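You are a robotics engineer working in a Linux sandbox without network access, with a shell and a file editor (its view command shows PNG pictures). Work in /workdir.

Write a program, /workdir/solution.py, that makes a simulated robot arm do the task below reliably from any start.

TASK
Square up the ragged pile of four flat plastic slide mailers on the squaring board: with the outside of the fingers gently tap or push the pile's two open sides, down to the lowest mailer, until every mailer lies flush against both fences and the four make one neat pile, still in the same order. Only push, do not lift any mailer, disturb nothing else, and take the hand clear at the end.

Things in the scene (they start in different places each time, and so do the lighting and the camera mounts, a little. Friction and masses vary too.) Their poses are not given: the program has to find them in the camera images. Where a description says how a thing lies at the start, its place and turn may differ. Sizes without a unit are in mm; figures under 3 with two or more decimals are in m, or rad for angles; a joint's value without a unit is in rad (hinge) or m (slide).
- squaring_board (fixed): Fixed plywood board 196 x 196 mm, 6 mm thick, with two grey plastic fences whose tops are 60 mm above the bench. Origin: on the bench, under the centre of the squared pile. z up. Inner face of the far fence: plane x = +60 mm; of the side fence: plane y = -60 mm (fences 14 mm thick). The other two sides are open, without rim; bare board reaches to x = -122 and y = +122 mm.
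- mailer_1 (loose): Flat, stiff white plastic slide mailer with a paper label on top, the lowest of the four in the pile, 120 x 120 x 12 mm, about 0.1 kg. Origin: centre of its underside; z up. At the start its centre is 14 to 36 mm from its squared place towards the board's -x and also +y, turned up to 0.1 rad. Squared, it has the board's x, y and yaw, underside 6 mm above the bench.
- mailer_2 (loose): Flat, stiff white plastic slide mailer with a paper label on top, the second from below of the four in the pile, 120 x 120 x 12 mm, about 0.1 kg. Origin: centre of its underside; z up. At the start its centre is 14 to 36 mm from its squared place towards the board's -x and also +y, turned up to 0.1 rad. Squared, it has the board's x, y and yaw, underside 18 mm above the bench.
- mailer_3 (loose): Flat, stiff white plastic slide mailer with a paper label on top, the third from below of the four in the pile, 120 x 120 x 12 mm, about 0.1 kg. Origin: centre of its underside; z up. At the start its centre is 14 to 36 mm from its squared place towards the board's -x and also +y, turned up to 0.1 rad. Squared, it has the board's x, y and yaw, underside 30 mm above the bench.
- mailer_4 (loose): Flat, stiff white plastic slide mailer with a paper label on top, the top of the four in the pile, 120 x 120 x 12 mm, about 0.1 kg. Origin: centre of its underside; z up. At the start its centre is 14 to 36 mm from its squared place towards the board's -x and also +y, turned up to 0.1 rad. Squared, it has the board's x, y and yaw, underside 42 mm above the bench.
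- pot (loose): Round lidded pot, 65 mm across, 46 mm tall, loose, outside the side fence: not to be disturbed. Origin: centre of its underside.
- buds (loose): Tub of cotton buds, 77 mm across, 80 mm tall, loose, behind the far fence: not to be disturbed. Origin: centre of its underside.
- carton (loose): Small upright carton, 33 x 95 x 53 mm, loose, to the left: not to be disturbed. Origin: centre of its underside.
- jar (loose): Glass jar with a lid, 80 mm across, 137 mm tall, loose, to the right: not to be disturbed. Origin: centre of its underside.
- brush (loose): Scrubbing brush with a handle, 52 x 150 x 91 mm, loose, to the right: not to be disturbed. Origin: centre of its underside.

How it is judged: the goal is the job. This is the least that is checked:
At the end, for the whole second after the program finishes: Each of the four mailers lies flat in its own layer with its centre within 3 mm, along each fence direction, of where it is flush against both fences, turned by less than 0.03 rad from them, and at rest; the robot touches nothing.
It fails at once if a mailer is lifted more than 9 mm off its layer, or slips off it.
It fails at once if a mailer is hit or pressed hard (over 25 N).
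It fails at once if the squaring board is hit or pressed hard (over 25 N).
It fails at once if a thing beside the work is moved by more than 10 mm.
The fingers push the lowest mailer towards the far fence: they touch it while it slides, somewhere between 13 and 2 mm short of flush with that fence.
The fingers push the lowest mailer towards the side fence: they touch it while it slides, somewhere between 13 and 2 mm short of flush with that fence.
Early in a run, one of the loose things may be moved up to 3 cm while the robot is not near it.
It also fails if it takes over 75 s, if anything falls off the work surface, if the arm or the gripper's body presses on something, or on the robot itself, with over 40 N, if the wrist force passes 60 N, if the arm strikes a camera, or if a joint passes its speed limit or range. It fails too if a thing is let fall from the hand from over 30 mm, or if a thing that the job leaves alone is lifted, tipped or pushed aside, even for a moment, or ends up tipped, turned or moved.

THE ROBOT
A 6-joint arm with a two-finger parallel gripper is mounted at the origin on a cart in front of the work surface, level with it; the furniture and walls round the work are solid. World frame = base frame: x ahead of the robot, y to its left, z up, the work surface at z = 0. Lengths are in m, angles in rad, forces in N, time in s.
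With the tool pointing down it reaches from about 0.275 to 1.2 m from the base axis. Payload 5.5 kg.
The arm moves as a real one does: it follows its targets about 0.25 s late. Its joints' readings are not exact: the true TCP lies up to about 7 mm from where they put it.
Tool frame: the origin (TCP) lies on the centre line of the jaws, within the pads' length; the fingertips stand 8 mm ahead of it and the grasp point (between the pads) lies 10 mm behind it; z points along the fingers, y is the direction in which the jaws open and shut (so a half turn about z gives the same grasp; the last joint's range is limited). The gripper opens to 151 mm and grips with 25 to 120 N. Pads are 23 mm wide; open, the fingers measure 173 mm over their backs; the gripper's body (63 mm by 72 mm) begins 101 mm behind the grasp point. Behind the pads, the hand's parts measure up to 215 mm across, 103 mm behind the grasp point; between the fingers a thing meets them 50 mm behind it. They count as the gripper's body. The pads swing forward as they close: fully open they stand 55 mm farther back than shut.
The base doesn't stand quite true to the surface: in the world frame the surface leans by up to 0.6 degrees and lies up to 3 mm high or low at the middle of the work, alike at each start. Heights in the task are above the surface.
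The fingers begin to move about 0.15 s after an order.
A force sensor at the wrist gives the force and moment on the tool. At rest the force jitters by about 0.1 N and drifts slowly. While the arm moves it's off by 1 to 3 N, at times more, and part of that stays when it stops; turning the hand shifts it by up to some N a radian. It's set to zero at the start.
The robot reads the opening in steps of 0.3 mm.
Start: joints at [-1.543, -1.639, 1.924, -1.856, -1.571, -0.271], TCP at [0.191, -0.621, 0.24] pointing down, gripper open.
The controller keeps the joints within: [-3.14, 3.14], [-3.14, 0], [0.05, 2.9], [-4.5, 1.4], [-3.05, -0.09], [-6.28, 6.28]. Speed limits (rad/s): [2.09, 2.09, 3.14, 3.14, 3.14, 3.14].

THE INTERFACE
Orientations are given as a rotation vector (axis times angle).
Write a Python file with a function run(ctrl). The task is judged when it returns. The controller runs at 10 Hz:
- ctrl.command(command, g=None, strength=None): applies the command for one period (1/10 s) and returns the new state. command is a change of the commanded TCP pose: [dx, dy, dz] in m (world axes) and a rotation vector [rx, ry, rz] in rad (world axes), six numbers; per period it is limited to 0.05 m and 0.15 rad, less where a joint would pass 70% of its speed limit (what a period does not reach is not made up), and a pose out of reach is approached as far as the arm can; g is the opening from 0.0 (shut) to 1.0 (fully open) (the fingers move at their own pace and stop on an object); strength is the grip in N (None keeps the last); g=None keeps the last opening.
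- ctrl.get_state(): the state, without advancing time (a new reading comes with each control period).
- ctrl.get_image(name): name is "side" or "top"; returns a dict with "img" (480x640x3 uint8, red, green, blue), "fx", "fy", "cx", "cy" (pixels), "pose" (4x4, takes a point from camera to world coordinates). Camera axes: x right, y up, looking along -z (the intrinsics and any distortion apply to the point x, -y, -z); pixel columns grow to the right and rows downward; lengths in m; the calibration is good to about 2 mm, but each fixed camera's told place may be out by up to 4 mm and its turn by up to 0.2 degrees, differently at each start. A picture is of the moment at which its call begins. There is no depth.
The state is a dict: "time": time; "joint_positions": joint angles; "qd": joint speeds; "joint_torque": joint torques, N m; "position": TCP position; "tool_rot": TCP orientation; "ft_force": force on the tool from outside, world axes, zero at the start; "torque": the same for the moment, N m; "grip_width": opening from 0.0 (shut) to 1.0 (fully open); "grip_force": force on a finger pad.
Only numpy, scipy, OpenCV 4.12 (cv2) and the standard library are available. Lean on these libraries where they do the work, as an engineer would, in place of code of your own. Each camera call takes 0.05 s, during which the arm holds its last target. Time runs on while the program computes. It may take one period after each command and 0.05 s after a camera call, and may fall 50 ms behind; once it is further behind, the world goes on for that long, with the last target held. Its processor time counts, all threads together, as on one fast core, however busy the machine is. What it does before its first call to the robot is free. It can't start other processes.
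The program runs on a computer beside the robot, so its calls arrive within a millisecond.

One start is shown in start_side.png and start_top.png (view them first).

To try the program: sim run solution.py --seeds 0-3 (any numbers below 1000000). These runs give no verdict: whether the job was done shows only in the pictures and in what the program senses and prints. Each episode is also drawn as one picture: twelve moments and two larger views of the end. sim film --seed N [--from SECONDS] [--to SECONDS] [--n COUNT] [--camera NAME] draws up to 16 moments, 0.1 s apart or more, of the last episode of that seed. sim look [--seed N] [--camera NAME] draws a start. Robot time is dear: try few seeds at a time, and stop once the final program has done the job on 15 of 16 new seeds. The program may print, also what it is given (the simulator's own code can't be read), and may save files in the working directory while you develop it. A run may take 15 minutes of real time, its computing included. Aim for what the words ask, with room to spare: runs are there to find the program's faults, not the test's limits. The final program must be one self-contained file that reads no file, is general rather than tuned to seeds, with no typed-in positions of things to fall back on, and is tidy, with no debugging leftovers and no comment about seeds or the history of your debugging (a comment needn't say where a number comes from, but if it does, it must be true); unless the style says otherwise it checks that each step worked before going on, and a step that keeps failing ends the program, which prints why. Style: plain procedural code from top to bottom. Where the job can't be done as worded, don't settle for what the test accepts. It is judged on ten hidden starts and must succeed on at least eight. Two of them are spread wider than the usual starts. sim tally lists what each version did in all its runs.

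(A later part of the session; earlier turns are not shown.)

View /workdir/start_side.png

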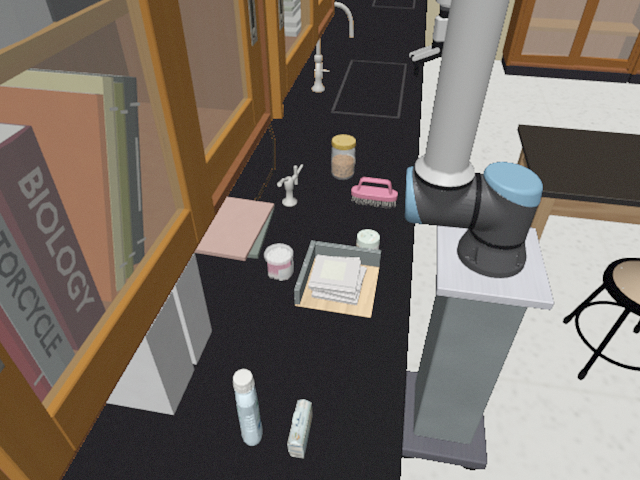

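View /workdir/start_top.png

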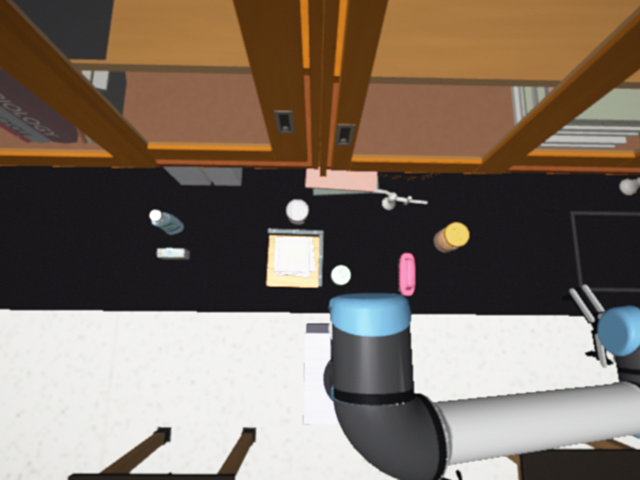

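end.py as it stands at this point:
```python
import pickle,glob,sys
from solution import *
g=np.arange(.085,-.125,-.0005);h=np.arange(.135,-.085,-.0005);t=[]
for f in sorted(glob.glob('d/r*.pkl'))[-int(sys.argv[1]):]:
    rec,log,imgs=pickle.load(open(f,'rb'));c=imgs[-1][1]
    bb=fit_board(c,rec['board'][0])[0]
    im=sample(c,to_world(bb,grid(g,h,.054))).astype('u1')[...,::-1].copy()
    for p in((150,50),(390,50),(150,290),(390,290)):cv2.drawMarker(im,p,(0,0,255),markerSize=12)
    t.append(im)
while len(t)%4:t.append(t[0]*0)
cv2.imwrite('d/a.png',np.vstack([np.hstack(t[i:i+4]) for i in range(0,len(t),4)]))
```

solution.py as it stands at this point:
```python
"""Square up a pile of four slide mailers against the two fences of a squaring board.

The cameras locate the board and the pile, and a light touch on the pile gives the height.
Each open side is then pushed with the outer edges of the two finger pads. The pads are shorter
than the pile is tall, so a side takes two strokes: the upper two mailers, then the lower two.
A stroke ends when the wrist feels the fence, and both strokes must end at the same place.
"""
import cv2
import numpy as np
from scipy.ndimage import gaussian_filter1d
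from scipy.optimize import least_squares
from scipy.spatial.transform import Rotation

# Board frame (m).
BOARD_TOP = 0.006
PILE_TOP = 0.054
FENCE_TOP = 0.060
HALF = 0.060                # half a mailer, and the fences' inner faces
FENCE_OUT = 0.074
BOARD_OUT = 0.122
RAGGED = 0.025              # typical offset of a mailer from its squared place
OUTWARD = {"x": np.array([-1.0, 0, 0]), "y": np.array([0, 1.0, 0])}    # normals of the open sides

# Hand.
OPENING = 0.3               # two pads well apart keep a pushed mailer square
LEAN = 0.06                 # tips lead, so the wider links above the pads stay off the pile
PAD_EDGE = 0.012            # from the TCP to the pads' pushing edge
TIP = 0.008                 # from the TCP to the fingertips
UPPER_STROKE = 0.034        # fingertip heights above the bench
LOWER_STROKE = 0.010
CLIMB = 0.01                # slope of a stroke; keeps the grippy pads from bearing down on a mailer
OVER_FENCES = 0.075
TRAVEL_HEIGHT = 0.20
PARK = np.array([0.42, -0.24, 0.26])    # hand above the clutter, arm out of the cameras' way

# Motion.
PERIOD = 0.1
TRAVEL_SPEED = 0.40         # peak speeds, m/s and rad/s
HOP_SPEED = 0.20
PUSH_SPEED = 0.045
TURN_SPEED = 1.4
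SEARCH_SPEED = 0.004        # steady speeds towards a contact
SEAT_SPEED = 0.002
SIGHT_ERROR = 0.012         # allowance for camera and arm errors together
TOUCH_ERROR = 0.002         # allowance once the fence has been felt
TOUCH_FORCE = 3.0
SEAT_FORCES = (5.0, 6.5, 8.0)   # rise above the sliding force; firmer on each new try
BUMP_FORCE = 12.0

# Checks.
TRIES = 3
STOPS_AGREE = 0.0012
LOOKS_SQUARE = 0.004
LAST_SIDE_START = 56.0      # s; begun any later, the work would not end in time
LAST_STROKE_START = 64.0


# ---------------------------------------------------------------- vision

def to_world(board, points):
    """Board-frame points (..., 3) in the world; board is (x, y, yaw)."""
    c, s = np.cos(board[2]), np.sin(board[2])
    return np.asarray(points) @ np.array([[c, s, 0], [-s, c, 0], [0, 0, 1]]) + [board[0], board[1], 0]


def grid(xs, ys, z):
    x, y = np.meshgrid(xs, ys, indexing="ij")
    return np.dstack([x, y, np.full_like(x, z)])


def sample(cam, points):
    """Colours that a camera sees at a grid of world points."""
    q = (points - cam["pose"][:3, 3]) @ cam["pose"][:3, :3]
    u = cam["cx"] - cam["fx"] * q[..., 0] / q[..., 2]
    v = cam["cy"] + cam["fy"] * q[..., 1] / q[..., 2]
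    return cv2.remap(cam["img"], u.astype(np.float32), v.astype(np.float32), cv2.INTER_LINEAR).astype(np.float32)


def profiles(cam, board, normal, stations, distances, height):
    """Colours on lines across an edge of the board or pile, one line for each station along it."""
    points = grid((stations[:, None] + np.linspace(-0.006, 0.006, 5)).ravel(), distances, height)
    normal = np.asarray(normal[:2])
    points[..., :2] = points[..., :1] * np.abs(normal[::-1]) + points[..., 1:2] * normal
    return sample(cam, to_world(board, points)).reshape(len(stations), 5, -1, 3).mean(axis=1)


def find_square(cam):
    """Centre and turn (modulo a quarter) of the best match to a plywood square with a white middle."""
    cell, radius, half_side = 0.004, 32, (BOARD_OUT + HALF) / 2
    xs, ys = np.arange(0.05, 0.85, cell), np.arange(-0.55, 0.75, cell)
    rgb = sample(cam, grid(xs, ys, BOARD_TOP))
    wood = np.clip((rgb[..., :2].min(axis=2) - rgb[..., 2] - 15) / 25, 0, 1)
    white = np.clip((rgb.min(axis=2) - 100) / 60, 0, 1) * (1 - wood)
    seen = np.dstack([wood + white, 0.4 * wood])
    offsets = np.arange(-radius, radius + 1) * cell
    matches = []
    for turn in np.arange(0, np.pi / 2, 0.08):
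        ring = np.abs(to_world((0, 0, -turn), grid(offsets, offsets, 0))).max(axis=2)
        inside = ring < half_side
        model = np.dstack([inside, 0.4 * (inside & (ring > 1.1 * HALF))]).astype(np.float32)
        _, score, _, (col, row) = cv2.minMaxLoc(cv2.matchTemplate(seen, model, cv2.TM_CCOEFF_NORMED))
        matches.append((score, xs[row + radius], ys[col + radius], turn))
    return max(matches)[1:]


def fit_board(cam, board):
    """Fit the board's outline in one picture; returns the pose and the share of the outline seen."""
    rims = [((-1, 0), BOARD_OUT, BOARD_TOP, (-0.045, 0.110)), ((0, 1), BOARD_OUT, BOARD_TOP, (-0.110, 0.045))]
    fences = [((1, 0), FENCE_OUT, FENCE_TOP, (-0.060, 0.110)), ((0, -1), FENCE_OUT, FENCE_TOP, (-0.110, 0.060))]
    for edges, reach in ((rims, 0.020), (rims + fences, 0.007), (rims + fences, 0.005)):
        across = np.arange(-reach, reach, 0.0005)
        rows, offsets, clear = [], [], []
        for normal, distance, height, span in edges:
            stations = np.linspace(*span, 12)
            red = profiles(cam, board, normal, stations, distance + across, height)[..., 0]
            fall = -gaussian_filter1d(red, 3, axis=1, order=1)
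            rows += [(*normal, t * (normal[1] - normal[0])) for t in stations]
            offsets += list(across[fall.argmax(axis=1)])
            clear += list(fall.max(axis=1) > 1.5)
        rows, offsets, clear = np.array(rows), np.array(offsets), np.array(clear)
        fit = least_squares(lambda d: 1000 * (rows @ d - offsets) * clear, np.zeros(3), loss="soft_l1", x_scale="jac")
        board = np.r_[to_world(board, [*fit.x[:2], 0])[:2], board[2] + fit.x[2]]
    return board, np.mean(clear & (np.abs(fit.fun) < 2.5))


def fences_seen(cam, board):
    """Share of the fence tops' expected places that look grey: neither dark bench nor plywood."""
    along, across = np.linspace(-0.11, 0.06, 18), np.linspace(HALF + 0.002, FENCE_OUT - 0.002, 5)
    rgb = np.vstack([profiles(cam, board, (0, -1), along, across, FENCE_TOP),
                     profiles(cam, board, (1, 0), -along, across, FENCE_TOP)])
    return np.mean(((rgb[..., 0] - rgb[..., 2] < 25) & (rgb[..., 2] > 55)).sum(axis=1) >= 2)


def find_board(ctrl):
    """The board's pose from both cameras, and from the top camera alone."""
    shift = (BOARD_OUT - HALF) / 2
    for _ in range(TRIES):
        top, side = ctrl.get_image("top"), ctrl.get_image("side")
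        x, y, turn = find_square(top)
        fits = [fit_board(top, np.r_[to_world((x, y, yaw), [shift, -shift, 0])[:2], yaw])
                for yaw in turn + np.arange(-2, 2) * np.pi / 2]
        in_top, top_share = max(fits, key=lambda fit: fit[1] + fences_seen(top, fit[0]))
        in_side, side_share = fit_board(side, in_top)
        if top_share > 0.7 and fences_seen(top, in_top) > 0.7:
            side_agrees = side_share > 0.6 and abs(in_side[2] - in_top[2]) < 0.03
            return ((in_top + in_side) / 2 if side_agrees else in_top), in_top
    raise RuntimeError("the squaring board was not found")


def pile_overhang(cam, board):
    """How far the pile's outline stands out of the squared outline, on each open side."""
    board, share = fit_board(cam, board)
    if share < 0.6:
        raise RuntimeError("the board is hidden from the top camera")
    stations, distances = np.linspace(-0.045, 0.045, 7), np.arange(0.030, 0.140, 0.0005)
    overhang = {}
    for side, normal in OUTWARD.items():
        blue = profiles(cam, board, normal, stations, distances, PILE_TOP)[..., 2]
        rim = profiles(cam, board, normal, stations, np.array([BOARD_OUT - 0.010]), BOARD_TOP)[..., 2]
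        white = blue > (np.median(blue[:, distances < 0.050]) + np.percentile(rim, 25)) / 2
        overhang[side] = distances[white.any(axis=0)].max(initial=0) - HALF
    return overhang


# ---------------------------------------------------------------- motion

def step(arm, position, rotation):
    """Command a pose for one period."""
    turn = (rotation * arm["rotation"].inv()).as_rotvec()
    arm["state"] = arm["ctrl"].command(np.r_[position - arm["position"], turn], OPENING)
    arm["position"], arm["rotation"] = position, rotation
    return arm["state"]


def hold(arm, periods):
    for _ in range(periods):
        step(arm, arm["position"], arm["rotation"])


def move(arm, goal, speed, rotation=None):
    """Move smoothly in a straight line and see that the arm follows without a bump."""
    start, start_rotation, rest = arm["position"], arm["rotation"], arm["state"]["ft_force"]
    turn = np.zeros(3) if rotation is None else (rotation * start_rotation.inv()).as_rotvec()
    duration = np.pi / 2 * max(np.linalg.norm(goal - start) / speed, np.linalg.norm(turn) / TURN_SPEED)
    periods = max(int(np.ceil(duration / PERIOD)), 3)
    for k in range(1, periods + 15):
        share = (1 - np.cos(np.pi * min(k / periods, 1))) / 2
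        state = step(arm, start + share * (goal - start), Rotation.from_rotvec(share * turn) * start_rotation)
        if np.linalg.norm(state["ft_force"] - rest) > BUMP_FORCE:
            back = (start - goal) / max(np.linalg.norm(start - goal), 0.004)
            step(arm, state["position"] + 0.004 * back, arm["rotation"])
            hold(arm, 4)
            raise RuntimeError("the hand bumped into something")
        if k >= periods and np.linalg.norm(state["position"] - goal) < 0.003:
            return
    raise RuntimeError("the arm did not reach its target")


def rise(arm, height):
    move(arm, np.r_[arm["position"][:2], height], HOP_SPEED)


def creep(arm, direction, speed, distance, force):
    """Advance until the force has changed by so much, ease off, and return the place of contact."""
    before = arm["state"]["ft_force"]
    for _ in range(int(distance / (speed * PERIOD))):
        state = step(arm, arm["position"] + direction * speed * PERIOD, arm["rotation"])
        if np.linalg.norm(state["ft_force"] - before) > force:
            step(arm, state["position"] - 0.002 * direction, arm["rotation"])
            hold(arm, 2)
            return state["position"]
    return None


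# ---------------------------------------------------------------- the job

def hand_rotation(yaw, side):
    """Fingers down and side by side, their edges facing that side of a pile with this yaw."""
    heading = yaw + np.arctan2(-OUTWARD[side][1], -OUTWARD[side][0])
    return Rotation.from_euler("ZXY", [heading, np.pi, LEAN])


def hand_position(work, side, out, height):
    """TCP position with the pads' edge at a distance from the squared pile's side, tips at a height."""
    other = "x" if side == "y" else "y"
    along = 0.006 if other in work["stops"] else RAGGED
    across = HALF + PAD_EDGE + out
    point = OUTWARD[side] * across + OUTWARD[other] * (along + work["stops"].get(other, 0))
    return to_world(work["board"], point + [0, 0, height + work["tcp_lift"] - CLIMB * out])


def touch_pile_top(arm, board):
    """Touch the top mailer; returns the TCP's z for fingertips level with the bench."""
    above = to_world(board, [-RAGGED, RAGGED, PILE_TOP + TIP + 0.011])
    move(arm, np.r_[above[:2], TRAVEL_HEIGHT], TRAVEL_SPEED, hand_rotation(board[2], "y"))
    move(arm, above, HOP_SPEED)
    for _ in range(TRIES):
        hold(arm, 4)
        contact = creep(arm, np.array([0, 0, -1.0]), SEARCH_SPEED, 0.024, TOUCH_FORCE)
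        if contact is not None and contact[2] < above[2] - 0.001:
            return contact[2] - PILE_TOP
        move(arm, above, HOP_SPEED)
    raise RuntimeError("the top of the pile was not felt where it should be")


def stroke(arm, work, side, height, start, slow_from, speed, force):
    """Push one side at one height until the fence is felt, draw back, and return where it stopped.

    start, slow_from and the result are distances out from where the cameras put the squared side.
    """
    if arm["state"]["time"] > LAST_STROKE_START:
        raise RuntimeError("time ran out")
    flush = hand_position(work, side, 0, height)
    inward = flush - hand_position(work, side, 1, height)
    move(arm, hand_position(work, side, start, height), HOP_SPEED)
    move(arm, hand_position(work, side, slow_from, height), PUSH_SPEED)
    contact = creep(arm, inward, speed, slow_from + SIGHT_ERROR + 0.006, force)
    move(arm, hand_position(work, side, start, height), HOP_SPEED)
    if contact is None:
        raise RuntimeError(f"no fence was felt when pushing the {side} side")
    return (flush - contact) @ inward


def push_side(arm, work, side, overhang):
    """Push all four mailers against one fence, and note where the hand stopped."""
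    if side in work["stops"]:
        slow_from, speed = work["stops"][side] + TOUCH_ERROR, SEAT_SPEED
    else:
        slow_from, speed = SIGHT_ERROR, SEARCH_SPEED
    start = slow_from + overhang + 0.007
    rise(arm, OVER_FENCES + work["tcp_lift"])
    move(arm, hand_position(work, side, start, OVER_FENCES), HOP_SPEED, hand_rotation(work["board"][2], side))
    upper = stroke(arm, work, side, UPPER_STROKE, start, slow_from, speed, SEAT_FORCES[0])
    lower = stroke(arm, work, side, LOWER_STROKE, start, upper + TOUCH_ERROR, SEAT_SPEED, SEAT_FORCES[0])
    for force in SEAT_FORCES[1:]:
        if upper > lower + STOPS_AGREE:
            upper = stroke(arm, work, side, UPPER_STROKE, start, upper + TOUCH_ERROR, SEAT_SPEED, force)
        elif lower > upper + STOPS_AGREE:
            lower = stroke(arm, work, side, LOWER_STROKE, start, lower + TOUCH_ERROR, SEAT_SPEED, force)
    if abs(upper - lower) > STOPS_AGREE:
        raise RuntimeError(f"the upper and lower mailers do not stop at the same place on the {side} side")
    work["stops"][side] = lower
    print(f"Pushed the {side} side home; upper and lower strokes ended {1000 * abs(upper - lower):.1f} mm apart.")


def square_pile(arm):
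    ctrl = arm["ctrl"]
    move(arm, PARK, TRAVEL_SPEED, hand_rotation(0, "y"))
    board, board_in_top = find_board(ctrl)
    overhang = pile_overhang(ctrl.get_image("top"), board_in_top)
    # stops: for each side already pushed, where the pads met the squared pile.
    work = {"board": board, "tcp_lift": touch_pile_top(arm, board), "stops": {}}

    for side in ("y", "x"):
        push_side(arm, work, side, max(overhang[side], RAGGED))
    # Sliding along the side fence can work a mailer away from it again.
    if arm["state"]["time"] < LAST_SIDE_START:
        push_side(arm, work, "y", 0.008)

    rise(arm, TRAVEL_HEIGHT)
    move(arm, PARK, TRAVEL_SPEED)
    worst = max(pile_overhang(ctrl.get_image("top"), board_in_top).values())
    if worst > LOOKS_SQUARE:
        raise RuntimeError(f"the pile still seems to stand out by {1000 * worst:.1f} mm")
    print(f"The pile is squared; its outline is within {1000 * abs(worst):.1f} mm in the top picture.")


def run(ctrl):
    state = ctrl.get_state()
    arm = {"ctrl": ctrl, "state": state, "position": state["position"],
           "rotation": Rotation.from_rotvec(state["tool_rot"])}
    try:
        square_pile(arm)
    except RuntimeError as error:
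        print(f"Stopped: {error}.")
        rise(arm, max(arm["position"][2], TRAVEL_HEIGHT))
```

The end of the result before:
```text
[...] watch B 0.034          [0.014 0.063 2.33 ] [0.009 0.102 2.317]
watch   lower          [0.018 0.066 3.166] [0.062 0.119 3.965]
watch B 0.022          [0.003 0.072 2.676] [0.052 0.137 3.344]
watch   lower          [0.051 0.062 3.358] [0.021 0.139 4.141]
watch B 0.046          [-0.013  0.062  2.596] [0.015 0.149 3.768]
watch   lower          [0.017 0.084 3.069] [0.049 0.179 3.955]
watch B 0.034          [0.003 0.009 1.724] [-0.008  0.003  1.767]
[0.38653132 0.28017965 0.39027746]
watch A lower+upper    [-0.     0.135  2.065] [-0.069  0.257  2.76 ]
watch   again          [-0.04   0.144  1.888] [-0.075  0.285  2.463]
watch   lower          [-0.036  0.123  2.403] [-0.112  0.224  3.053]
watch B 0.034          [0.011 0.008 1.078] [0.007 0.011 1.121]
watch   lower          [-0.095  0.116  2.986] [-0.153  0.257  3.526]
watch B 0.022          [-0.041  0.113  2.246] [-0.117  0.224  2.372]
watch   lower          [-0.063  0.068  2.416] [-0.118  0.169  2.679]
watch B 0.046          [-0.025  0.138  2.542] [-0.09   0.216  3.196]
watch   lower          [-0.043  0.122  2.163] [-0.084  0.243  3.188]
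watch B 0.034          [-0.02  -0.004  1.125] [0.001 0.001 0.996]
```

```bash
cd /workdir; python3 - <<'E'
s=open('solution.py').read()
def rep(a,b):
    global s
    assert s.count(a)==1,a
    s=s.replace(a,b)
rep('''A stroke ends when the wrist feels the fence, and both strokes must end at the same place.
''','''A stroke ends when the wrist feels the fence, and both strokes must end at the same place.
A freshly squared pile can quiver and creep; a tap on the upper mailers tends to calm it. So each
side ends with such a tap, and the pile is watched and tapped again until it is flush and still.
''')
rep("SEAT_SPEED = 0.002","SEAT_SPEED = 0.0025")
rep("TOUCH_FORCE = 3.0","STAND_OFF = 0.008           # further room between the pads and the pile\nTOUCH_FORCE = 3.0")
a=s.index("LOOKS_SQUARE");b=s.index("\n\n# ---------------------------------------------------------------- vision")
s=s[:a]+'''LOOKS_FLUSH = 0.0013
LOOKS_STILL = 0.00007       # shift of the pile while it is watched for a second
LAST_SIDE_START = 53.0      # s; begun any later, the work would not end in time
LAST_STROKE_START = 68.0
'''+s[b:]
rep('''"""The board's pose from both cameras, and from the top camera alone."""''','''"""The board's pose from both cameras together, from the top one and from the side one."""''')
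rep('''            side_agrees = side_share > 0.6 and abs(in_side[2] - in_top[2]) < 0.03
            return ((in_top + in_side) / 2 if side_agrees else in_top), in_top
''','''            return (in_top + in_side) / 2, in_top, in_side
''')
rep('''        if top_share > 0.7 and fences_seen(top, in_top) > 0.7:''','''        if min(top_share, side_share, fences_seen(top, in_top)) > 0.6 and abs(in_side[2] - in_top[2]) < 0.03:''')
rep('''    board, share = fit_board(cam, board)
    if share < 0.6:
        raise RuntimeError("the board is hidden from the top camera")
''','')
rep('''# ---------------------------------------------------------------- motion
''','''def side_fence_gap(cam, board):
    """How far the top mailer lies from the side fence, judged by its opposite edge."""
    across = np.arange(-0.006, 0.008, 0.0002)
    blue = profiles(cam, board, OUTWARD["y"], np.linspace(-0.030, 0.045, 8), HALF + across, PILE_TOP)[..., 2]
    return across[gaussian_filter1d(blue.mean(axis=0), 6, order=1).argmin()]


def pile_shift(earlier, later, board):
    """The pile's small shift along the board's x and y between two sets of side pictures."""
    cell = 0.001
    patch = to_world(board, grid(np.arange(-0.020, 0.065, cell), np.arange(0, 0.095, cell), PILE_TOP))
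    before, after = (cv2.GaussianBlur(np.mean([sample(cam, patch) for cam in cams], axis=(0, 3)), (0, 0), 1)
                     for cams in (earlier, later))
    slopes = np.reshape(np.gradient((before + after) / 2, cell), (2, -1)).T
    change = (before - after).ravel()
    return np.linalg.lstsq(slopes, change - np.median(change), rcond=None)[0]


# ---------------------------------------------------------------- motion
''')
rep('''    duration = np.pi / 2 * max(np.linalg.norm(goal - start) / speed, np.linalg.norm(turn) / TURN_SPEED)
    periods = max(int(np.ceil(duration / PERIOD)), 3)
''','''    duration = np.pi / 2 * max(np.linalg.norm(goal - start) / speed, np.linalg.norm(turn) / TURN_SPEED)
    periods = int(np.ceil(duration / PERIOD))
    if periods == 0:
        return
''')
rep('''def creep(arm,''','''def feel(arm,''');s=s.replace("contact = creep(","contact = feel(")
a=s.index("def stroke");b=s.index("def run(")
s=s[:a]+'''def draw_back(arm, work, side, out):
    """Move straight away from the pile, keeping the height."""
    move(arm, np.r_[hand_position(work, side, out, 0)[:2], arm["position"][2]], HOP_SPEED)


def go_to_side(arm, work, side, out):
    """Hop over the pile and turn to face one of its sides."""
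    rise(arm, OVER_FENCES + work["tcp_lift"])
    move(arm, hand_position(work, side, out, OVER_FENCES), HOP_SPEED, hand_rotation(work["board"][2], side))


def stroke(arm, work, side, height, start, slow_from, speed, force):
    """Push one side at one height until the fence is felt, and return where that was.

    start, slow_from and the result are distances out from where the cameras put the squared side.
    """
    if arm["state"]["time"] > LAST_STROKE_START:
        raise RuntimeError("time ran out before the pile was flush and still")
    flush = hand_position(work, side, 0, height)
    inward = flush - hand_position(work, side, 1, height)
    draw_back(arm, work, side, start)
    move(arm, hand_position(work, side, start, height), HOP_SPEED)
    move(arm, hand_position(work, side, slow_from, height), PUSH_SPEED)
    contact = feel(arm, inward, speed, slow_from + SIGHT_ERROR + 0.006, force)
    if contact is None:
        raise RuntimeError(f"no fence was felt when pushing the {side} side")
    return (flush - contact) @ inward


def tap(arm, work, side, height, stop, force):
    """A short stroke from just outside an earlier stop."""
    return stroke(arm, work, side, height, stop + TOUCH_ERROR, stop + TOUCH_ERROR, SEAT_SPEED, force)


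def push_side(arm, work, side, overhang):
    """Push all four mailers against one fence, and note where the hand stopped."""
    if side in work["stops"]:
        slow_from, speed = work["stops"][side] + TOUCH_ERROR, SEAT_SPEED
    else:
        slow_from, speed = SIGHT_ERROR, SEARCH_SPEED
    start = slow_from + overhang + STAND_OFF
    go_to_side(arm, work, side, start)
    upper = stroke(arm, work, side, UPPER_STROKE, start, slow_from, speed, SEAT_FORCES[0])
    for force in SEAT_FORCES:
        lower = stroke(arm, work, side, LOWER_STROKE, start, upper + TOUCH_ERROR, SEAT_SPEED, force)
        upper = tap(arm, work, side, UPPER_STROKE, max(upper, lower), force)
        if abs(upper - lower) < STOPS_AGREE:
            work["stops"][side] = upper
            print(f"Pushed the {side} side home; the strokes ended {1000 * abs(upper - lower):.1f} mm apart.")
            return
        upper = max(upper, lower)
        start = upper + TOUCH_ERROR + STAND_OFF
    raise RuntimeError(f"the upper and lower mailers do not stop at the same place on the {side} side")


def watch_pile(arm, board_in_side):
    """Hold still for a second; returns the top mailer's gap to the side fence, and the pile's shift."""
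    earlier = [arm["ctrl"].get_image("side") for _ in range(2)]
    hold(arm, 9)
    later = [arm["ctrl"].get_image("side") for _ in range(2)]
    return side_fence_gap(later[-1], board_in_side), pile_shift(earlier, later, board_in_side)


def square_pile(arm):
    ctrl = arm["ctrl"]
    move(arm, PARK, TRAVEL_SPEED, hand_rotation(0, "y"))
    board, board_in_top, board_in_side = find_board(ctrl)
    overhang = pile_overhang(ctrl.get_image("top"), board_in_top)
    # stops: for each side already pushed, where the pads met the squared pile.
    work = {"board": board, "tcp_lift": touch_pile_top(arm, board), "stops": {}}
    stops = work["stops"]

    push_side(arm, work, "y", max(overhang["y"], RAGGED))
    draw_back(arm, work, "y", stops["y"] + STAND_OFF)
    push_side(arm, work, "x", max(overhang["x"], RAGGED))

    # The hand waits on the x side, where it leaves the side camera a view of the pile.
    while True:
        gap, shift = watch_pile(arm, board_in_side)
        still = np.linalg.norm(shift) < LOOKS_STILL
        print(f"Gap at the side fence {1000 * gap:.1f} mm, creep {1000 * np.linalg.norm(shift):.2f} mm/s.")
        if still and gap < LOOKS_FLUSH:
            break
        # The pile creeps along the fence that it needs to be tapped against.
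        needs_side_fence = gap >= LOOKS_FLUSH or abs(shift[0]) > abs(shift[1])
        if needs_side_fence and arm["state"]["time"] < LAST_SIDE_START:
            draw_back(arm, work, "x", stops["x"] + STAND_OFF)
            push_side(arm, work, "y", max(gap, 0))
            draw_back(arm, work, "y", stops["y"] + STAND_OFF)
            go_to_side(arm, work, "x", stops["x"] + 2 * STAND_OFF)
            stroke(arm, work, "x", UPPER_STROKE, stops["x"] + 2 * STAND_OFF, stops["x"] + TOUCH_ERROR,
                   SEAT_SPEED, SEAT_FORCES[0])
        elif still:
            raise RuntimeError("no time is left to close the gap at the side fence")
        else:
            tap(arm, work, "x", UPPER_STROKE, stops["x"], SEAT_FORCES[0])

    draw_back(arm, work, "x", stops["x"] + STAND_OFF)
    rise(arm, TRAVEL_HEIGHT)
    print("The pile is squared.")


'''+s[b:]
open('solution.py','w').write(s)
open('wrap.txt','w').write('''
import pickle,time as _t
_log=[];_imgs=[];_rec={}
_step,_stroke,_fb,_run=step,stroke,find_board,run
def step(arm,p,r):
    s=_step(arm,p,r);_log.append((p,s));_rec['arm']=arm;return s
def stroke(arm,work,side,height,start,*a):
    k=len(_log);r=_stroke(arm,work,side,height,start,*a)
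    F=np.array([s['ft_force'] for p,s in _log[k:]]);n=np.linalg.norm(F-F[1],axis=1)
    print('  %s h%d stop %.2f t %.1f peak %.1f'%(side,height*1000,r*1000,arm['state']['time'],n.max()))
    _rec.setdefault('strokes',[]).append((side,height,r,k,len(_log)));return r
def find_board(ctrl):
    r=_fb(ctrl);_rec['board']=r;return r
def run(ctrl):
    _run(ctrl);arm=_rec.pop('arm');t=arm['state']['time']
    if t<71:
        hold(arm,3);g,s=watch_pile(arm,_rec['board'][2]);print('AFTER',round(g*1000,1),(s*1000).round(2))
    _imgs.append(('end',ctrl.get_image('side')));_rec.pop('arm',0)
    pickle.dump((_rec,_log,_imgs),open('/workdir/d/r%d.pkl'%(_t.time_ns()//1000),'wb'))
''')
E
cat solution.py wrap.txt > dev.py; sim run dev.py --seeds 10-13; python3 end.py 4
```

View /workdir/d/a.png

```text
seed 10: ran (52.82 s, 0.22 s of it while the program computed)
  peaks (forces smoothed over 0.04 s; joint_speed as a share of its limit): {'wrist_N': 10.81, 'joint_speed': 0.5}
  printed:
      y h34 stop -5.85 t 19.8 peak 7.9
      y h10 stop -5.99 t 24.9 peak 9.6
      y h34 stop -5.84 t 27.1 peak 6.3
    Pushed the y side home; the strokes ended 0.1 mm apart.
      x h34 stop -1.51 t 36.8 peak 10.8
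      x h10 stop -1.79 t 42.2 peak 11.4
      x h34 stop -1.57 t 44.4 peak 11.3
    Pushed the x side home; the strokes ended 0.2 mm apart.
    Gap at the side fence 0.6 mm, creep 0.27 mm/s.
      x h34 stop -1.51 t 47.1 peak 7.6
    Gap at the side fence 0.8 mm, creep 0.01 mm/s.
    The pile is squared.
    AFTER 0.8 [ 0.01 -0.  ]
seed 11: ran (48.48 s, 0.18 s of it while the program computed)
  peaks (forces smoothed over 0.04 s; joint_speed as a share of its limit): {'wrist_N': 14.3, 'joint_speed': 0.49}
  printed:
      y h34 stop -2.20 t 17.9 peak 7.7
      y h10 stop -2.12 t 22.8 peak 8.3
      y h34 stop -2.29 t 25.1 peak 7.1
    Pushed the y side home; the strokes ended 0.2 mm apart.
      x h34 stop -3.05 t 35.2 peak 11.0
      x h10 stop -3.34 t 40.5 peak 15.7
      x h34 stop -3.14 t 42.7 peak 9.3
    Pushed the x side home; the strokes ended 0.2 mm apart.
    Gap at the side fence 0.8 mm, creep 0.01 mm/s.
    The pile is squared.
    AFTER 0.8 [ 0.01 -0.  ]
seed 12: ran (73.22 s, 0.22 s of it while the program computed)
  peaks (forces smoothed over 0.04 s; joint_speed as a share of its limit): {'wrist_N': 12.98, 'joint_speed': 0.48}
  printed:
      y h34 stop -1.62 t 19.3 peak 8.4
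      y h10 stop -1.52 t 24.3 peak 8.1
      y h34 stop -1.61 t 26.6 peak 7.2
    Pushed the y side home; the strokes ended 0.1 mm apart.
      x h34 stop -2.81 t 36.6 peak 12.7
      x h10 stop -2.89 t 41.8 peak 12.5
      x h34 stop -2.66 t 43.9 peak 8.3
    Pushed the x side home; the strokes ended 0.2 mm apart.
    Gap at the side fence 0.2 mm, creep 0.12 mm/s.
      y h34 stop -1.60 t 50.9 peak 6.6
      y h10 stop -1.59 t 53.9 peak 6.5
      y h34 stop -1.59 t 56.1 peak 5.0
    Pushed the y side home; the strokes ended 0.0 mm apart.
      x h34 stop -2.67 t 62.2 peak 7.3
    Gap at the side fence 0.4 mm, creep 0.12 mm/s.
      x h34 stop -2.71 t 65.0 peak 9.3
    Gap at the side fence 0.8 mm, creep 0.14 mm/s.
      x h34 stop -2.72 t 67.8 peak 9.4
    Gap at the side fence 1.2 mm, creep 0.15 mm/s.
    Stopped: time ran out before the pile was flush and still.
    AFTER 1.8 [0.02 0.15]
seed 13: ran (48.68 s, 0.18 s of it while the program computed)
  peaks (forces smoothed over 0.04 s; joint_speed as a share of its limit): {'wrist_N': 12.07, 'joint_speed': 0.45}
  printed:
      y h34 stop -0.92 t 18.4 peak 9.2
      y h10 stop -0.88 t 23.3 peak 8.7
      y h34 stop -0.85 t 25.5 peak 6.9
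    Pushed the y side home; the strokes ended 0.0 mm apart.
      x h34 stop -2.19 t 35.4 peak 11.8
      x h10 stop -2.36 t 40.7 peak 9.0
      x h34 stop -2.19 t 42.9 peak 12.7
    Pushed the x side home; the strokes ended 0.2 mm apart.
    Gap at the side fence -0.0 mm, creep 0.00 mm/s.
    The pile is squared.
    AFTER -0.0 [-0.01 -0.  ]
seed 10 drawn, picture: /workdir/pics/film_57_10.png
seed 11 drawn, picture: /workdir/pics/film_57_11.png
seed 12 drawn, picture: /workdir/pics/film_57_12.png
seed 13 drawn, picture: /workdir/pics/film_57_13.png
4 run
```

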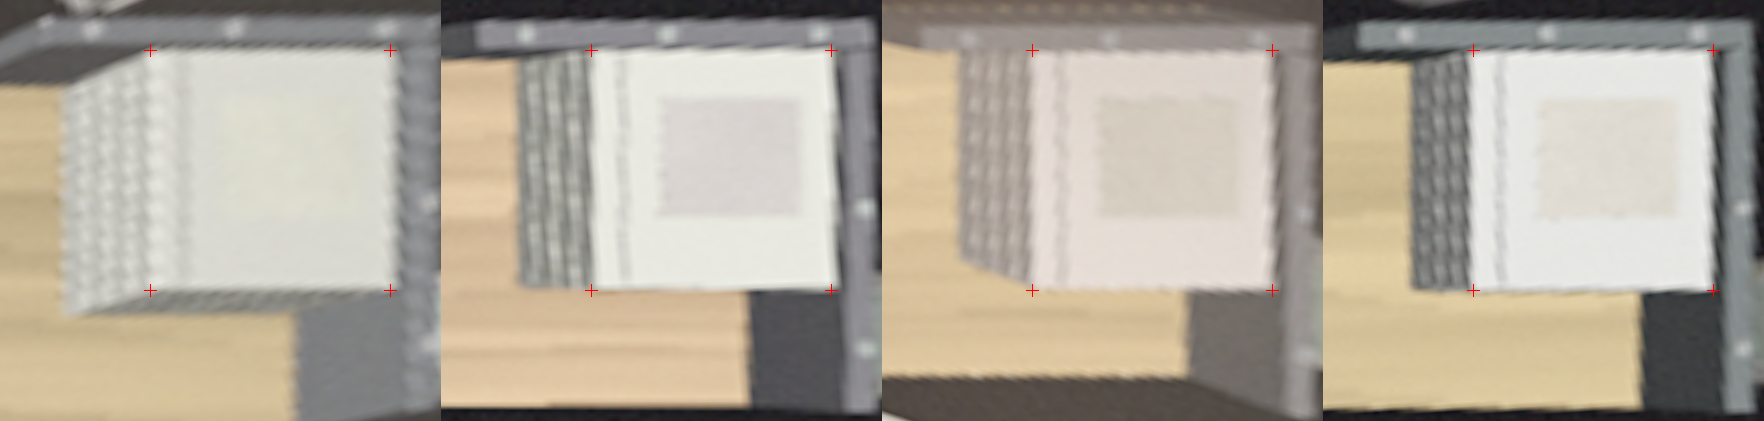

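```bash
cd /workdir; python3 - <<'E'
s=open('solution.py').read()
def rep(a,b):
    global s
    assert s.count(a)==1,a
    s=s.replace(a,b)
a=s.index("    # The hand waits");b=s.index('    draw_back(arm, work, "x", stops["x"] + STAND_OFF)\n    rise')
s=s[:a]+'''    # The hand waits on the x side, where it leaves the side camera a view of the pile.
    while True:
        gap, creep = watch_pile(arm, board_in_side)
        print(f"Gap at the side fence {1000 * gap:.1f} mm, creep {1000 * creep:.2f} mm in a second.")
        if gap > LOOKS_FLUSH:
            if arm["state"]["time"] > LAST_SIDE_START:
                raise RuntimeError("no time is left to close the gap at the side fence")
            draw_back(arm, work, "x", stops["x"] + STAND_OFF)
            push_side(arm, work, "y", gap)
            draw_back(arm, work, "y", stops["y"] + STAND_OFF)
            go_to_side(arm, work, "x", stops["x"] + 2 * STAND_OFF)
            stroke(arm, work, "x", UPPER_STROKE, stops["x"] + 2 * STAND_OFF, stops["x"] + TOUCH_ERROR,
                   SEAT_SPEED, CALMING_FORCE)
        elif creep > LOOKS_STILL:
            tap(arm, work, "x", UPPER_STROKE, stops["x"], CALMING_FORCE)
        else:
            break

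'''+s[b:]
rep("BUMP_FORCE = 12.0","CALMING_FORCE = 8.0\nBUMP_FORCE = 12.0")
rep('''"""The pile's small shift along the board's x and y between two sets of side pictures."""''','''"""How far the pile has shifted between two sets of side pictures, to a small part of a pixel."""''')
rep("return np.linalg.lstsq(slopes, change - np.median(change), rcond=None)[0]","return np.linalg.norm(np.linalg.lstsq(slopes, change - np.median(change), rcond=None)[0])")
rep("LAST_SIDE_START = 53.0","LAST_SIDE_START = 52.0")
open('solution.py','w').write(s)
E
cat solution.py wrap.txt > dev.py; sim run dev.py --seeds 12; sim run dev.py --seeds 10
```

```text
seed 12: ran (63.82 s, 0.22 s of it while the program computed)
  peaks (forces smoothed over 0.04 s; joint_speed as a share of its limit): {'wrist_N': 13.32, 'joint_speed': 0.48}
  printed:
      y h34 stop -1.62 t 19.3 peak 8.4
      y h10 stop -1.52 t 24.3 peak 8.1
      y h34 stop -1.61 t 26.6 peak 7.2
    Pushed the y side home; the strokes ended 0.1 mm apart.
      x h34 stop -2.81 t 36.6 peak 12.7
      x h10 stop -2.89 t 41.8 peak 12.5
      x h34 stop -2.66 t 43.9 peak 8.3
    Pushed the x side home; the strokes ended 0.2 mm apart.
    Gap at the side fence 0.2 mm, creep 0.12 mm in a second.
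      x h34 stop -2.73 t 46.7 peak 9.4
    Gap at the side fence 0.4 mm, creep 0.10 mm in a second.
      x h34 stop -2.71 t 49.5 peak 9.2
    Gap at the side fence 0.4 mm, creep 0.09 mm in a second.
      x h34 stop -2.78 t 52.4 peak 12.6
    Gap at the side fence 0.6 mm, creep 0.10 mm in a second.
      x h34 stop -2.75 t 55.2 peak 9.3
    Gap at the side fence 0.8 mm, creep 0.12 mm in a second.
      x h34 stop -2.81 t 58.1 peak 13.1
    Gap at the side fence 1.0 mm, creep 0.00 mm in a second.
    The pile is squared.
    AFTER 1.0 0.0
seed 12 drawn, picture: /workdir/pics/film_58_12.png
1 run
seed 10: ran (52.92 s, 0.22 s of it while the program computed)
  peaks (forces smoothed over 0.04 s; joint_speed as a share of its limit): {'wrist_N': 12.08, 'joint_speed': 0.5}
  printed:
      y h34 stop -5.85 t 19.8 peak 7.9
      y h10 stop -5.99 t 24.9 peak 9.6
      y h34 stop -5.84 t 27.1 peak 6.3
    Pushed the y side home; the strokes ended 0.1 mm apart.
      x h34 stop -1.51 t 36.8 peak 10.8
      x h10 stop -1.79 t 42.2 peak 11.4
      x h34 stop -1.57 t 44.4 peak 11.3
    Pushed the x side home; the strokes ended 0.2 mm apart.
    Gap at the side fence 0.6 mm, creep 0.27 mm in a second.
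      x h34 stop -1.60 t 47.2 peak 11.8
    Gap at the side fence 1.0 mm, creep 0.01 mm in a second.
    The pile is squared.
    AFTER 1.0 0.01
seed 10 drawn, picture: /workdir/pics/film_59_10.png
1 run
```

```bash
cd /workdir; cat solution.py; python3 -m pyflakes solution.py 2>/dev/null; awk 'length>120' solution.py
```

```text
"""Square up a pile of four slide mailers against the two fences of a squaring board.

The cameras locate the board and the pile, and a light touch on the pile gives the height.
Each open side is then pushed with the outer edges of the two finger pads. The pads are shorter
than the pile is tall, so a side takes two strokes: the upper two mailers, then the lower two.
A stroke ends when the wrist feels the fence, and both strokes must end at the same place.
A freshly squared pile can quiver and creep; a tap on the upper mailers tends to calm it. So each
side ends with such a tap, and the pile is watched and tapped again until it is flush and still.
"""
import cv2
import numpy as np
from scipy.ndimage import gaussian_filter1d
from scipy.optimize import least_squares
from scipy.spatial.transform import Rotation

# Board frame (m).
BOARD_TOP = 0.006
PILE_TOP = 0.054
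FENCE_TOP = 0.060
HALF = 0.060                # half a mailer, and the fences' inner faces
FENCE_OUT = 0.074
BOARD_OUT = 0.122
RAGGED = 0.025              # typical offset of a mailer from its squared place
OUTWARD = {"x": np.array([-1.0, 0, 0]), "y": np.array([0, 1.0, 0])}    # normals of the open sides

# Hand.
OPENING = 0.3               # two pads well apart keep a pushed mailer square
LEAN = 0.06                 # tips lead, so the wider links above the pads stay off the pile
PAD_EDGE = 0.012            # from the TCP to the pads' pushing edge
TIP = 0.008                 # from the TCP to the fingertips
UPPER_STROKE = 0.034        # fingertip heights above the bench
LOWER_STROKE = 0.010
CLIMB = 0.01                # slope of a stroke; keeps the grippy pads from bearing down on a mailer
OVER_FENCES = 0.075
TRAVEL_HEIGHT = 0.20
PARK = np.array([0.42, -0.24, 0.26])    # hand above the clutter, arm out of the cameras' way

# Motion.
PERIOD = 0.1
TRAVEL_SPEED = 0.40         # peak speeds, m/s and rad/s
HOP_SPEED = 0.20
PUSH_SPEED = 0.045
TURN_SPEED = 1.4
SEARCH_SPEED = 0.004        # steady speeds towards a contact
SEAT_SPEED = 0.0025
SIGHT_ERROR = 0.012         # allowance for camera and arm errors together
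TOUCH_ERROR = 0.002         # allowance once the fence has been felt
STAND_OFF = 0.008           # further room between the pads and the pile
TOUCH_FORCE = 3.0
SEAT_FORCES = (5.0, 6.5, 8.0)   # rise above the sliding force; firmer on each new try
CALMING_FORCE = 8.0
BUMP_FORCE = 12.0

# Checks.
TRIES = 3
STOPS_AGREE = 0.0012
LOOKS_FLUSH = 0.0013
LOOKS_STILL = 0.00007       # shift of the pile while it is watched for a second
LAST_SIDE_START = 52.0      # s; begun any later, the work would not end in time
LAST_STROKE_START = 68.0


# ---------------------------------------------------------------- vision

def to_world(board, points):
    """Board-frame points (..., 3) in the world; board is (x, y, yaw)."""
    c, s = np.cos(board[2]), np.sin(board[2])
    return np.asarray(points) @ np.array([[c, s, 0], [-s, c, 0], [0, 0, 1]]) + [board[0], board[1], 0]


def grid(xs, ys, z):
    x, y = np.meshgrid(xs, ys, indexing="ij")
    return np.dstack([x, y, np.full_like(x, z)])


def sample(cam, points):
    """Colours that a camera sees at a grid of world points."""
    q = (points - cam["pose"][:3, 3]) @ cam["pose"][:3, :3]
    u = cam["cx"] - cam["fx"] * q[..., 0] / q[..., 2]
    v = cam["cy"] + cam["fy"] * q[..., 1] / q[..., 2]
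    return cv2.remap(cam["img"], u.astype(np.float32), v.astype(np.float32), cv2.INTER_LINEAR).astype(np.float32)


def profiles(cam, board, normal, stations, distances, height):
    """Colours on lines across an edge of the board or pile, one line for each station along it."""
    points = grid((stations[:, None] + np.linspace(-0.006, 0.006, 5)).ravel(), distances, height)
    normal = np.asarray(normal[:2])
    points[..., :2] = points[..., :1] * np.abs(normal[::-1]) + points[..., 1:2] * normal
    return sample(cam, to_world(board, points)).reshape(len(stations), 5, -1, 3).mean(axis=1)


def find_square(cam):
    """Centre and turn (modulo a quarter) of the best match to a plywood square with a white middle."""
    cell, radius, half_side = 0.004, 32, (BOARD_OUT + HALF) / 2
    xs, ys = np.arange(0.05, 0.85, cell), np.arange(-0.55, 0.75, cell)
    rgb = sample(cam, grid(xs, ys, BOARD_TOP))
    wood = np.clip((rgb[..., :2].min(axis=2) - rgb[..., 2] - 15) / 25, 0, 1)
    white = np.clip((rgb.min(axis=2) - 100) / 60, 0, 1) * (1 - wood)
    seen = np.dstack([wood + white, 0.4 * wood])
    offsets = np.arange(-radius, radius + 1) * cell
    matches = []
    for turn in np.arange(0, np.pi / 2, 0.08):
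        ring = np.abs(to_world((0, 0, -turn), grid(offsets, offsets, 0))).max(axis=2)
        inside = ring < half_side
        model = np.dstack([inside, 0.4 * (inside & (ring > 1.1 * HALF))]).astype(np.float32)
        _, score, _, (col, row) = cv2.minMaxLoc(cv2.matchTemplate(seen, model, cv2.TM_CCOEFF_NORMED))
        matches.append((score, xs[row + radius], ys[col + radius], turn))
    return max(matches)[1:]


def fit_board(cam, board):
    """Fit the board's outline in one picture; returns the pose and the share of the outline seen."""
    rims = [((-1, 0), BOARD_OUT, BOARD_TOP, (-0.045, 0.110)), ((0, 1), BOARD_OUT, BOARD_TOP, (-0.110, 0.045))]
    fences = [((1, 0), FENCE_OUT, FENCE_TOP, (-0.060, 0.110)), ((0, -1), FENCE_OUT, FENCE_TOP, (-0.110, 0.060))]
    for edges, reach in ((rims, 0.020), (rims + fences, 0.007), (rims + fences, 0.005)):
        across = np.arange(-reach, reach, 0.0005)
        rows, offsets, clear = [], [], []
        for normal, distance, height, span in edges:
            stations = np.linspace(*span, 12)
            red = profiles(cam, board, normal, stations, distance + across, height)[..., 0]
            fall = -gaussian_filter1d(red, 3, axis=1, order=1)
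            rows += [(*normal, t * (normal[1] - normal[0])) for t in stations]
            offsets += list(across[fall.argmax(axis=1)])
            clear += list(fall.max(axis=1) > 1.5)
        rows, offsets, clear = np.array(rows), np.array(offsets), np.array(clear)
        fit = least_squares(lambda d: 1000 * (rows @ d - offsets) * clear, np.zeros(3), loss="soft_l1", x_scale="jac")
        board = np.r_[to_world(board, [*fit.x[:2], 0])[:2], board[2] + fit.x[2]]
    return board, np.mean(clear & (np.abs(fit.fun) < 2.5))


def fences_seen(cam, board):
    """Share of the fence tops' expected places that look grey: neither dark bench nor plywood."""
    along, across = np.linspace(-0.11, 0.06, 18), np.linspace(HALF + 0.002, FENCE_OUT - 0.002, 5)
    rgb = np.vstack([profiles(cam, board, (0, -1), along, across, FENCE_TOP),
                     profiles(cam, board, (1, 0), -along, across, FENCE_TOP)])
    return np.mean(((rgb[..., 0] - rgb[..., 2] < 25) & (rgb[..., 2] > 55)).sum(axis=1) >= 2)


def find_board(ctrl):
    """The board's pose from both cameras together, from the top one and from the side one."""
    shift = (BOARD_OUT - HALF) / 2
    for _ in range(TRIES):
        top, side = ctrl.get_image("top"), ctrl.get_image("side")
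        x, y, turn = find_square(top)
        fits = [fit_board(top, np.r_[to_world((x, y, yaw), [shift, -shift, 0])[:2], yaw])
                for yaw in turn + np.arange(-2, 2) * np.pi / 2]
        in_top, top_share = max(fits, key=lambda fit: fit[1] + fences_seen(top, fit[0]))
        in_side, side_share = fit_board(side, in_top)
        if min(top_share, side_share, fences_seen(top, in_top)) > 0.6 and abs(in_side[2] - in_top[2]) < 0.03:
            return (in_top + in_side) / 2, in_top, in_side
    raise RuntimeError("the squaring board was not found")


def pile_overhang(cam, board):
    """How far the pile's outline stands out of the squared outline, on each open side."""
    stations, distances = np.linspace(-0.045, 0.045, 7), np.arange(0.030, 0.140, 0.0005)
    overhang = {}
    for side, normal in OUTWARD.items():
        blue = profiles(cam, board, normal, stations, distances, PILE_TOP)[..., 2]
        rim = profiles(cam, board, normal, stations, np.array([BOARD_OUT - 0.010]), BOARD_TOP)[..., 2]
        white = blue > (np.median(blue[:, distances < 0.050]) + np.percentile(rim, 25)) / 2
        overhang[side] = distances[white.any(axis=0)].max(initial=0) - HALF
    return overhang


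def side_fence_gap(cam, board):
    """How far the top mailer lies from the side fence, judged by its opposite edge."""
    across = np.arange(-0.006, 0.008, 0.0002)
    blue = profiles(cam, board, OUTWARD["y"], np.linspace(-0.030, 0.045, 8), HALF + across, PILE_TOP)[..., 2]
    return across[gaussian_filter1d(blue.mean(axis=0), 6, order=1).argmin()]


def pile_shift(earlier, later, board):
    """How far the pile has shifted between two sets of side pictures, to a small part of a pixel."""
    cell = 0.001
    patch = to_world(board, grid(np.arange(-0.020, 0.065, cell), np.arange(0, 0.095, cell), PILE_TOP))
    before, after = (cv2.GaussianBlur(np.mean([sample(cam, patch) for cam in cams], axis=(0, 3)), (0, 0), 1)
                     for cams in (earlier, later))
    slopes = np.reshape(np.gradient((before + after) / 2, cell), (2, -1)).T
    change = (before - after).ravel()
    return np.linalg.norm(np.linalg.lstsq(slopes, change - np.median(change), rcond=None)[0])


# ---------------------------------------------------------------- motion

def step(arm, position, rotation):
    """Command a pose for one period."""
    turn = (rotation * arm["rotation"].inv()).as_rotvec()
    arm["state"] = arm["ctrl"].command(np.r_[position - arm["position"], turn], OPENING)
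    arm["position"], arm["rotation"] = position, rotation
    return arm["state"]


def hold(arm, periods):
    for _ in range(periods):
        step(arm, arm["position"], arm["rotation"])


def move(arm, goal, speed, rotation=None):
    """Move smoothly in a straight line and see that the arm follows without a bump."""
    start, start_rotation, rest = arm["position"], arm["rotation"], arm["state"]["ft_force"]
    turn = np.zeros(3) if rotation is None else (rotation * start_rotation.inv()).as_rotvec()
    duration = np.pi / 2 * max(np.linalg.norm(goal - start) / speed, np.linalg.norm(turn) / TURN_SPEED)
    periods = int(np.ceil(duration / PERIOD))
    if periods == 0:
        return
    for k in range(1, periods + 15):
        share = (1 - np.cos(np.pi * min(k / periods, 1))) / 2
        state = step(arm, start + share * (goal - start), Rotation.from_rotvec(share * turn) * start_rotation)
        if np.linalg.norm(state["ft_force"] - rest) > BUMP_FORCE:
            back = (start - goal) / max(np.linalg.norm(start - goal), 0.004)
            step(arm, state["position"] + 0.004 * back, arm["rotation"])
            hold(arm, 4)
            raise RuntimeError("the hand bumped into something")
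        if k >= periods and np.linalg.norm(state["position"] - goal) < 0.003:
            return
    raise RuntimeError("the arm did not reach its target")


def rise(arm, height):
    move(arm, np.r_[arm["position"][:2], height], HOP_SPEED)


def feel(arm, direction, speed, distance, force):
    """Advance until the force has changed by so much, ease off, and return the place of contact."""
    before = arm["state"]["ft_force"]
    for _ in range(int(distance / (speed * PERIOD))):
        state = step(arm, arm["position"] + direction * speed * PERIOD, arm["rotation"])
        if np.linalg.norm(state["ft_force"] - before) > force:
            step(arm, state["position"] - 0.002 * direction, arm["rotation"])
            hold(arm, 2)
            return state["position"]
    return None


# ---------------------------------------------------------------- the job

def hand_rotation(yaw, side):
    """Fingers down and side by side, their edges facing that side of a pile with this yaw."""
    heading = yaw + np.arctan2(-OUTWARD[side][1], -OUTWARD[side][0])
    return Rotation.from_euler("ZXY", [heading, np.pi, LEAN])


def hand_position(work, side, out, height):
    """TCP position with the pads' edge at a distance from the squared pile's side, tips at a height."""
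    other = "x" if side == "y" else "y"
    along = 0.006 if other in work["stops"] else RAGGED
    across = HALF + PAD_EDGE + out
    point = OUTWARD[side] * across + OUTWARD[other] * (along + work["stops"].get(other, 0))
    return to_world(work["board"], point + [0, 0, height + work["tcp_lift"] - CLIMB * out])


def touch_pile_top(arm, board):
    """Touch the top mailer; returns the TCP's z for fingertips level with the bench."""
    above = to_world(board, [-RAGGED, RAGGED, PILE_TOP + TIP + 0.011])
    move(arm, np.r_[above[:2], TRAVEL_HEIGHT], TRAVEL_SPEED, hand_rotation(board[2], "y"))
    move(arm, above, HOP_SPEED)
    for _ in range(TRIES):
        hold(arm, 4)
        contact = feel(arm, np.array([0, 0, -1.0]), SEARCH_SPEED, 0.024, TOUCH_FORCE)
        if contact is not None and contact[2] < above[2] - 0.001:
            return contact[2] - PILE_TOP
        move(arm, above, HOP_SPEED)
    raise RuntimeError("the top of the pile was not felt where it should be")


def draw_back(arm, work, side, out):
    """Move straight away from the pile, keeping the height."""
    move(arm, np.r_[hand_position(work, side, out, 0)[:2], arm["position"][2]], HOP_SPEED)


def go_to_side(arm, work, side, out):
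    """Hop over the pile and turn to face one of its sides."""
    rise(arm, OVER_FENCES + work["tcp_lift"])
    move(arm, hand_position(work, side, out, OVER_FENCES), HOP_SPEED, hand_rotation(work["board"][2], side))


def stroke(arm, work, side, height, start, slow_from, speed, force):
    """Push one side at one height until the fence is felt, and return where that was.

    start, slow_from and the result are distances out from where the cameras put the squared side.
    """
    if arm["state"]["time"] > LAST_STROKE_START:
        raise RuntimeError("time ran out before the pile was flush and still")
    flush = hand_position(work, side, 0, height)
    inward = flush - hand_position(work, side, 1, height)
    draw_back(arm, work, side, start)
    move(arm, hand_position(work, side, start, height), HOP_SPEED)
    move(arm, hand_position(work, side, slow_from, height), PUSH_SPEED)
    contact = feel(arm, inward, speed, slow_from + SIGHT_ERROR + 0.006, force)
    if contact is None:
        raise RuntimeError(f"no fence was felt when pushing the {side} side")
    return (flush - contact) @ inward


def tap(arm, work, side, height, stop, force):
    """A short stroke from just outside an earlier stop."""
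    return stroke(arm, work, side, height, stop + TOUCH_ERROR, stop + TOUCH_ERROR, SEAT_SPEED, force)


def push_side(arm, work, side, overhang):
    """Push all four mailers against one fence, and note where the hand stopped."""
    if side in work["stops"]:
        slow_from, speed = work["stops"][side] + TOUCH_ERROR, SEAT_SPEED
    else:
        slow_from, speed = SIGHT_ERROR, SEARCH_SPEED
    start = slow_from + overhang + STAND_OFF
    go_to_side(arm, work, side, start)
    upper = stroke(arm, work, side, UPPER_STROKE, start, slow_from, speed, SEAT_FORCES[0])
    for force in SEAT_FORCES:
        lower = stroke(arm, work, side, LOWER_STROKE, start, upper + TOUCH_ERROR, SEAT_SPEED, force)
        upper = tap(arm, work, side, UPPER_STROKE, max(upper, lower), force)
        if abs(upper - lower) < STOPS_AGREE:
            work["stops"][side] = upper
            print(f"Pushed the {side} side home; the strokes ended {1000 * abs(upper - lower):.1f} mm apart.")
            return
        upper = max(upper, lower)
        start = upper + TOUCH_ERROR + STAND_OFF
    raise RuntimeError(f"the upper and lower mailers do not stop at the same place on the {side} side")


def watch_pile(arm, board_in_side):
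    """Hold still for a second; returns the top mailer's gap to the side fence, and the pile's shift."""
    earlier = [arm["ctrl"].get_image("side") for _ in range(2)]
    hold(arm, 9)
    later = [arm["ctrl"].get_image("side") for _ in range(2)]
    return side_fence_gap(later[-1], board_in_side), pile_shift(earlier, later, board_in_side)


def square_pile(arm):
    ctrl = arm["ctrl"]
    move(arm, PARK, TRAVEL_SPEED, hand_rotation(0, "y"))
    board, board_in_top, board_in_side = find_board(ctrl)
    overhang = pile_overhang(ctrl.get_image("top"), board_in_top)
    # stops: for each side already pushed, where the pads met the squared pile.
    work = {"board": board, "tcp_lift": touch_pile_top(arm, board), "stops": {}}
    stops = work["stops"]

    push_side(arm, work, "y", max(overhang["y"], RAGGED))
    draw_back(arm, work, "y", stops["y"] + STAND_OFF)
    push_side(arm, work, "x", max(overhang["x"], RAGGED))

    # The hand waits on the x side, where it leaves the side camera a view of the pile.
    while True:
        gap, creep = watch_pile(arm, board_in_side)
        print(f"Gap at the side fence {1000 * gap:.1f} mm, creep {1000 * creep:.2f} mm in a second.")
        if gap > LOOKS_FLUSH:
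            if arm["state"]["time"] > LAST_SIDE_START:
                raise RuntimeError("no time is left to close the gap at the side fence")
            draw_back(arm, work, "x", stops["x"] + STAND_OFF)
            push_side(arm, work, "y", gap)
            draw_back(arm, work, "y", stops["y"] + STAND_OFF)
            go_to_side(arm, work, "x", stops["x"] + 2 * STAND_OFF)
            stroke(arm, work, "x", UPPER_STROKE, stops["x"] + 2 * STAND_OFF, stops["x"] + TOUCH_ERROR,
                   SEAT_SPEED, CALMING_FORCE)
        elif creep > LOOKS_STILL:
            tap(arm, work, "x", UPPER_STROKE, stops["x"], CALMING_FORCE)
        else:
            break

    draw_back(arm, work, "x", stops["x"] + STAND_OFF)
    rise(arm, TRAVEL_HEIGHT)
    print("The pile is squared.")


def run(ctrl):
    state = ctrl.get_state()
    arm = {"ctrl": ctrl, "state": state, "position": state["position"],
           "rotation": Rotation.from_rotvec(state["tool_rot"])}
    try:
        square_pile(arm)
    except RuntimeError as error:
        print(f"Stopped: {error}.")
        rise(arm, max(arm["position"][2], TRAVEL_HEIGHT))
```

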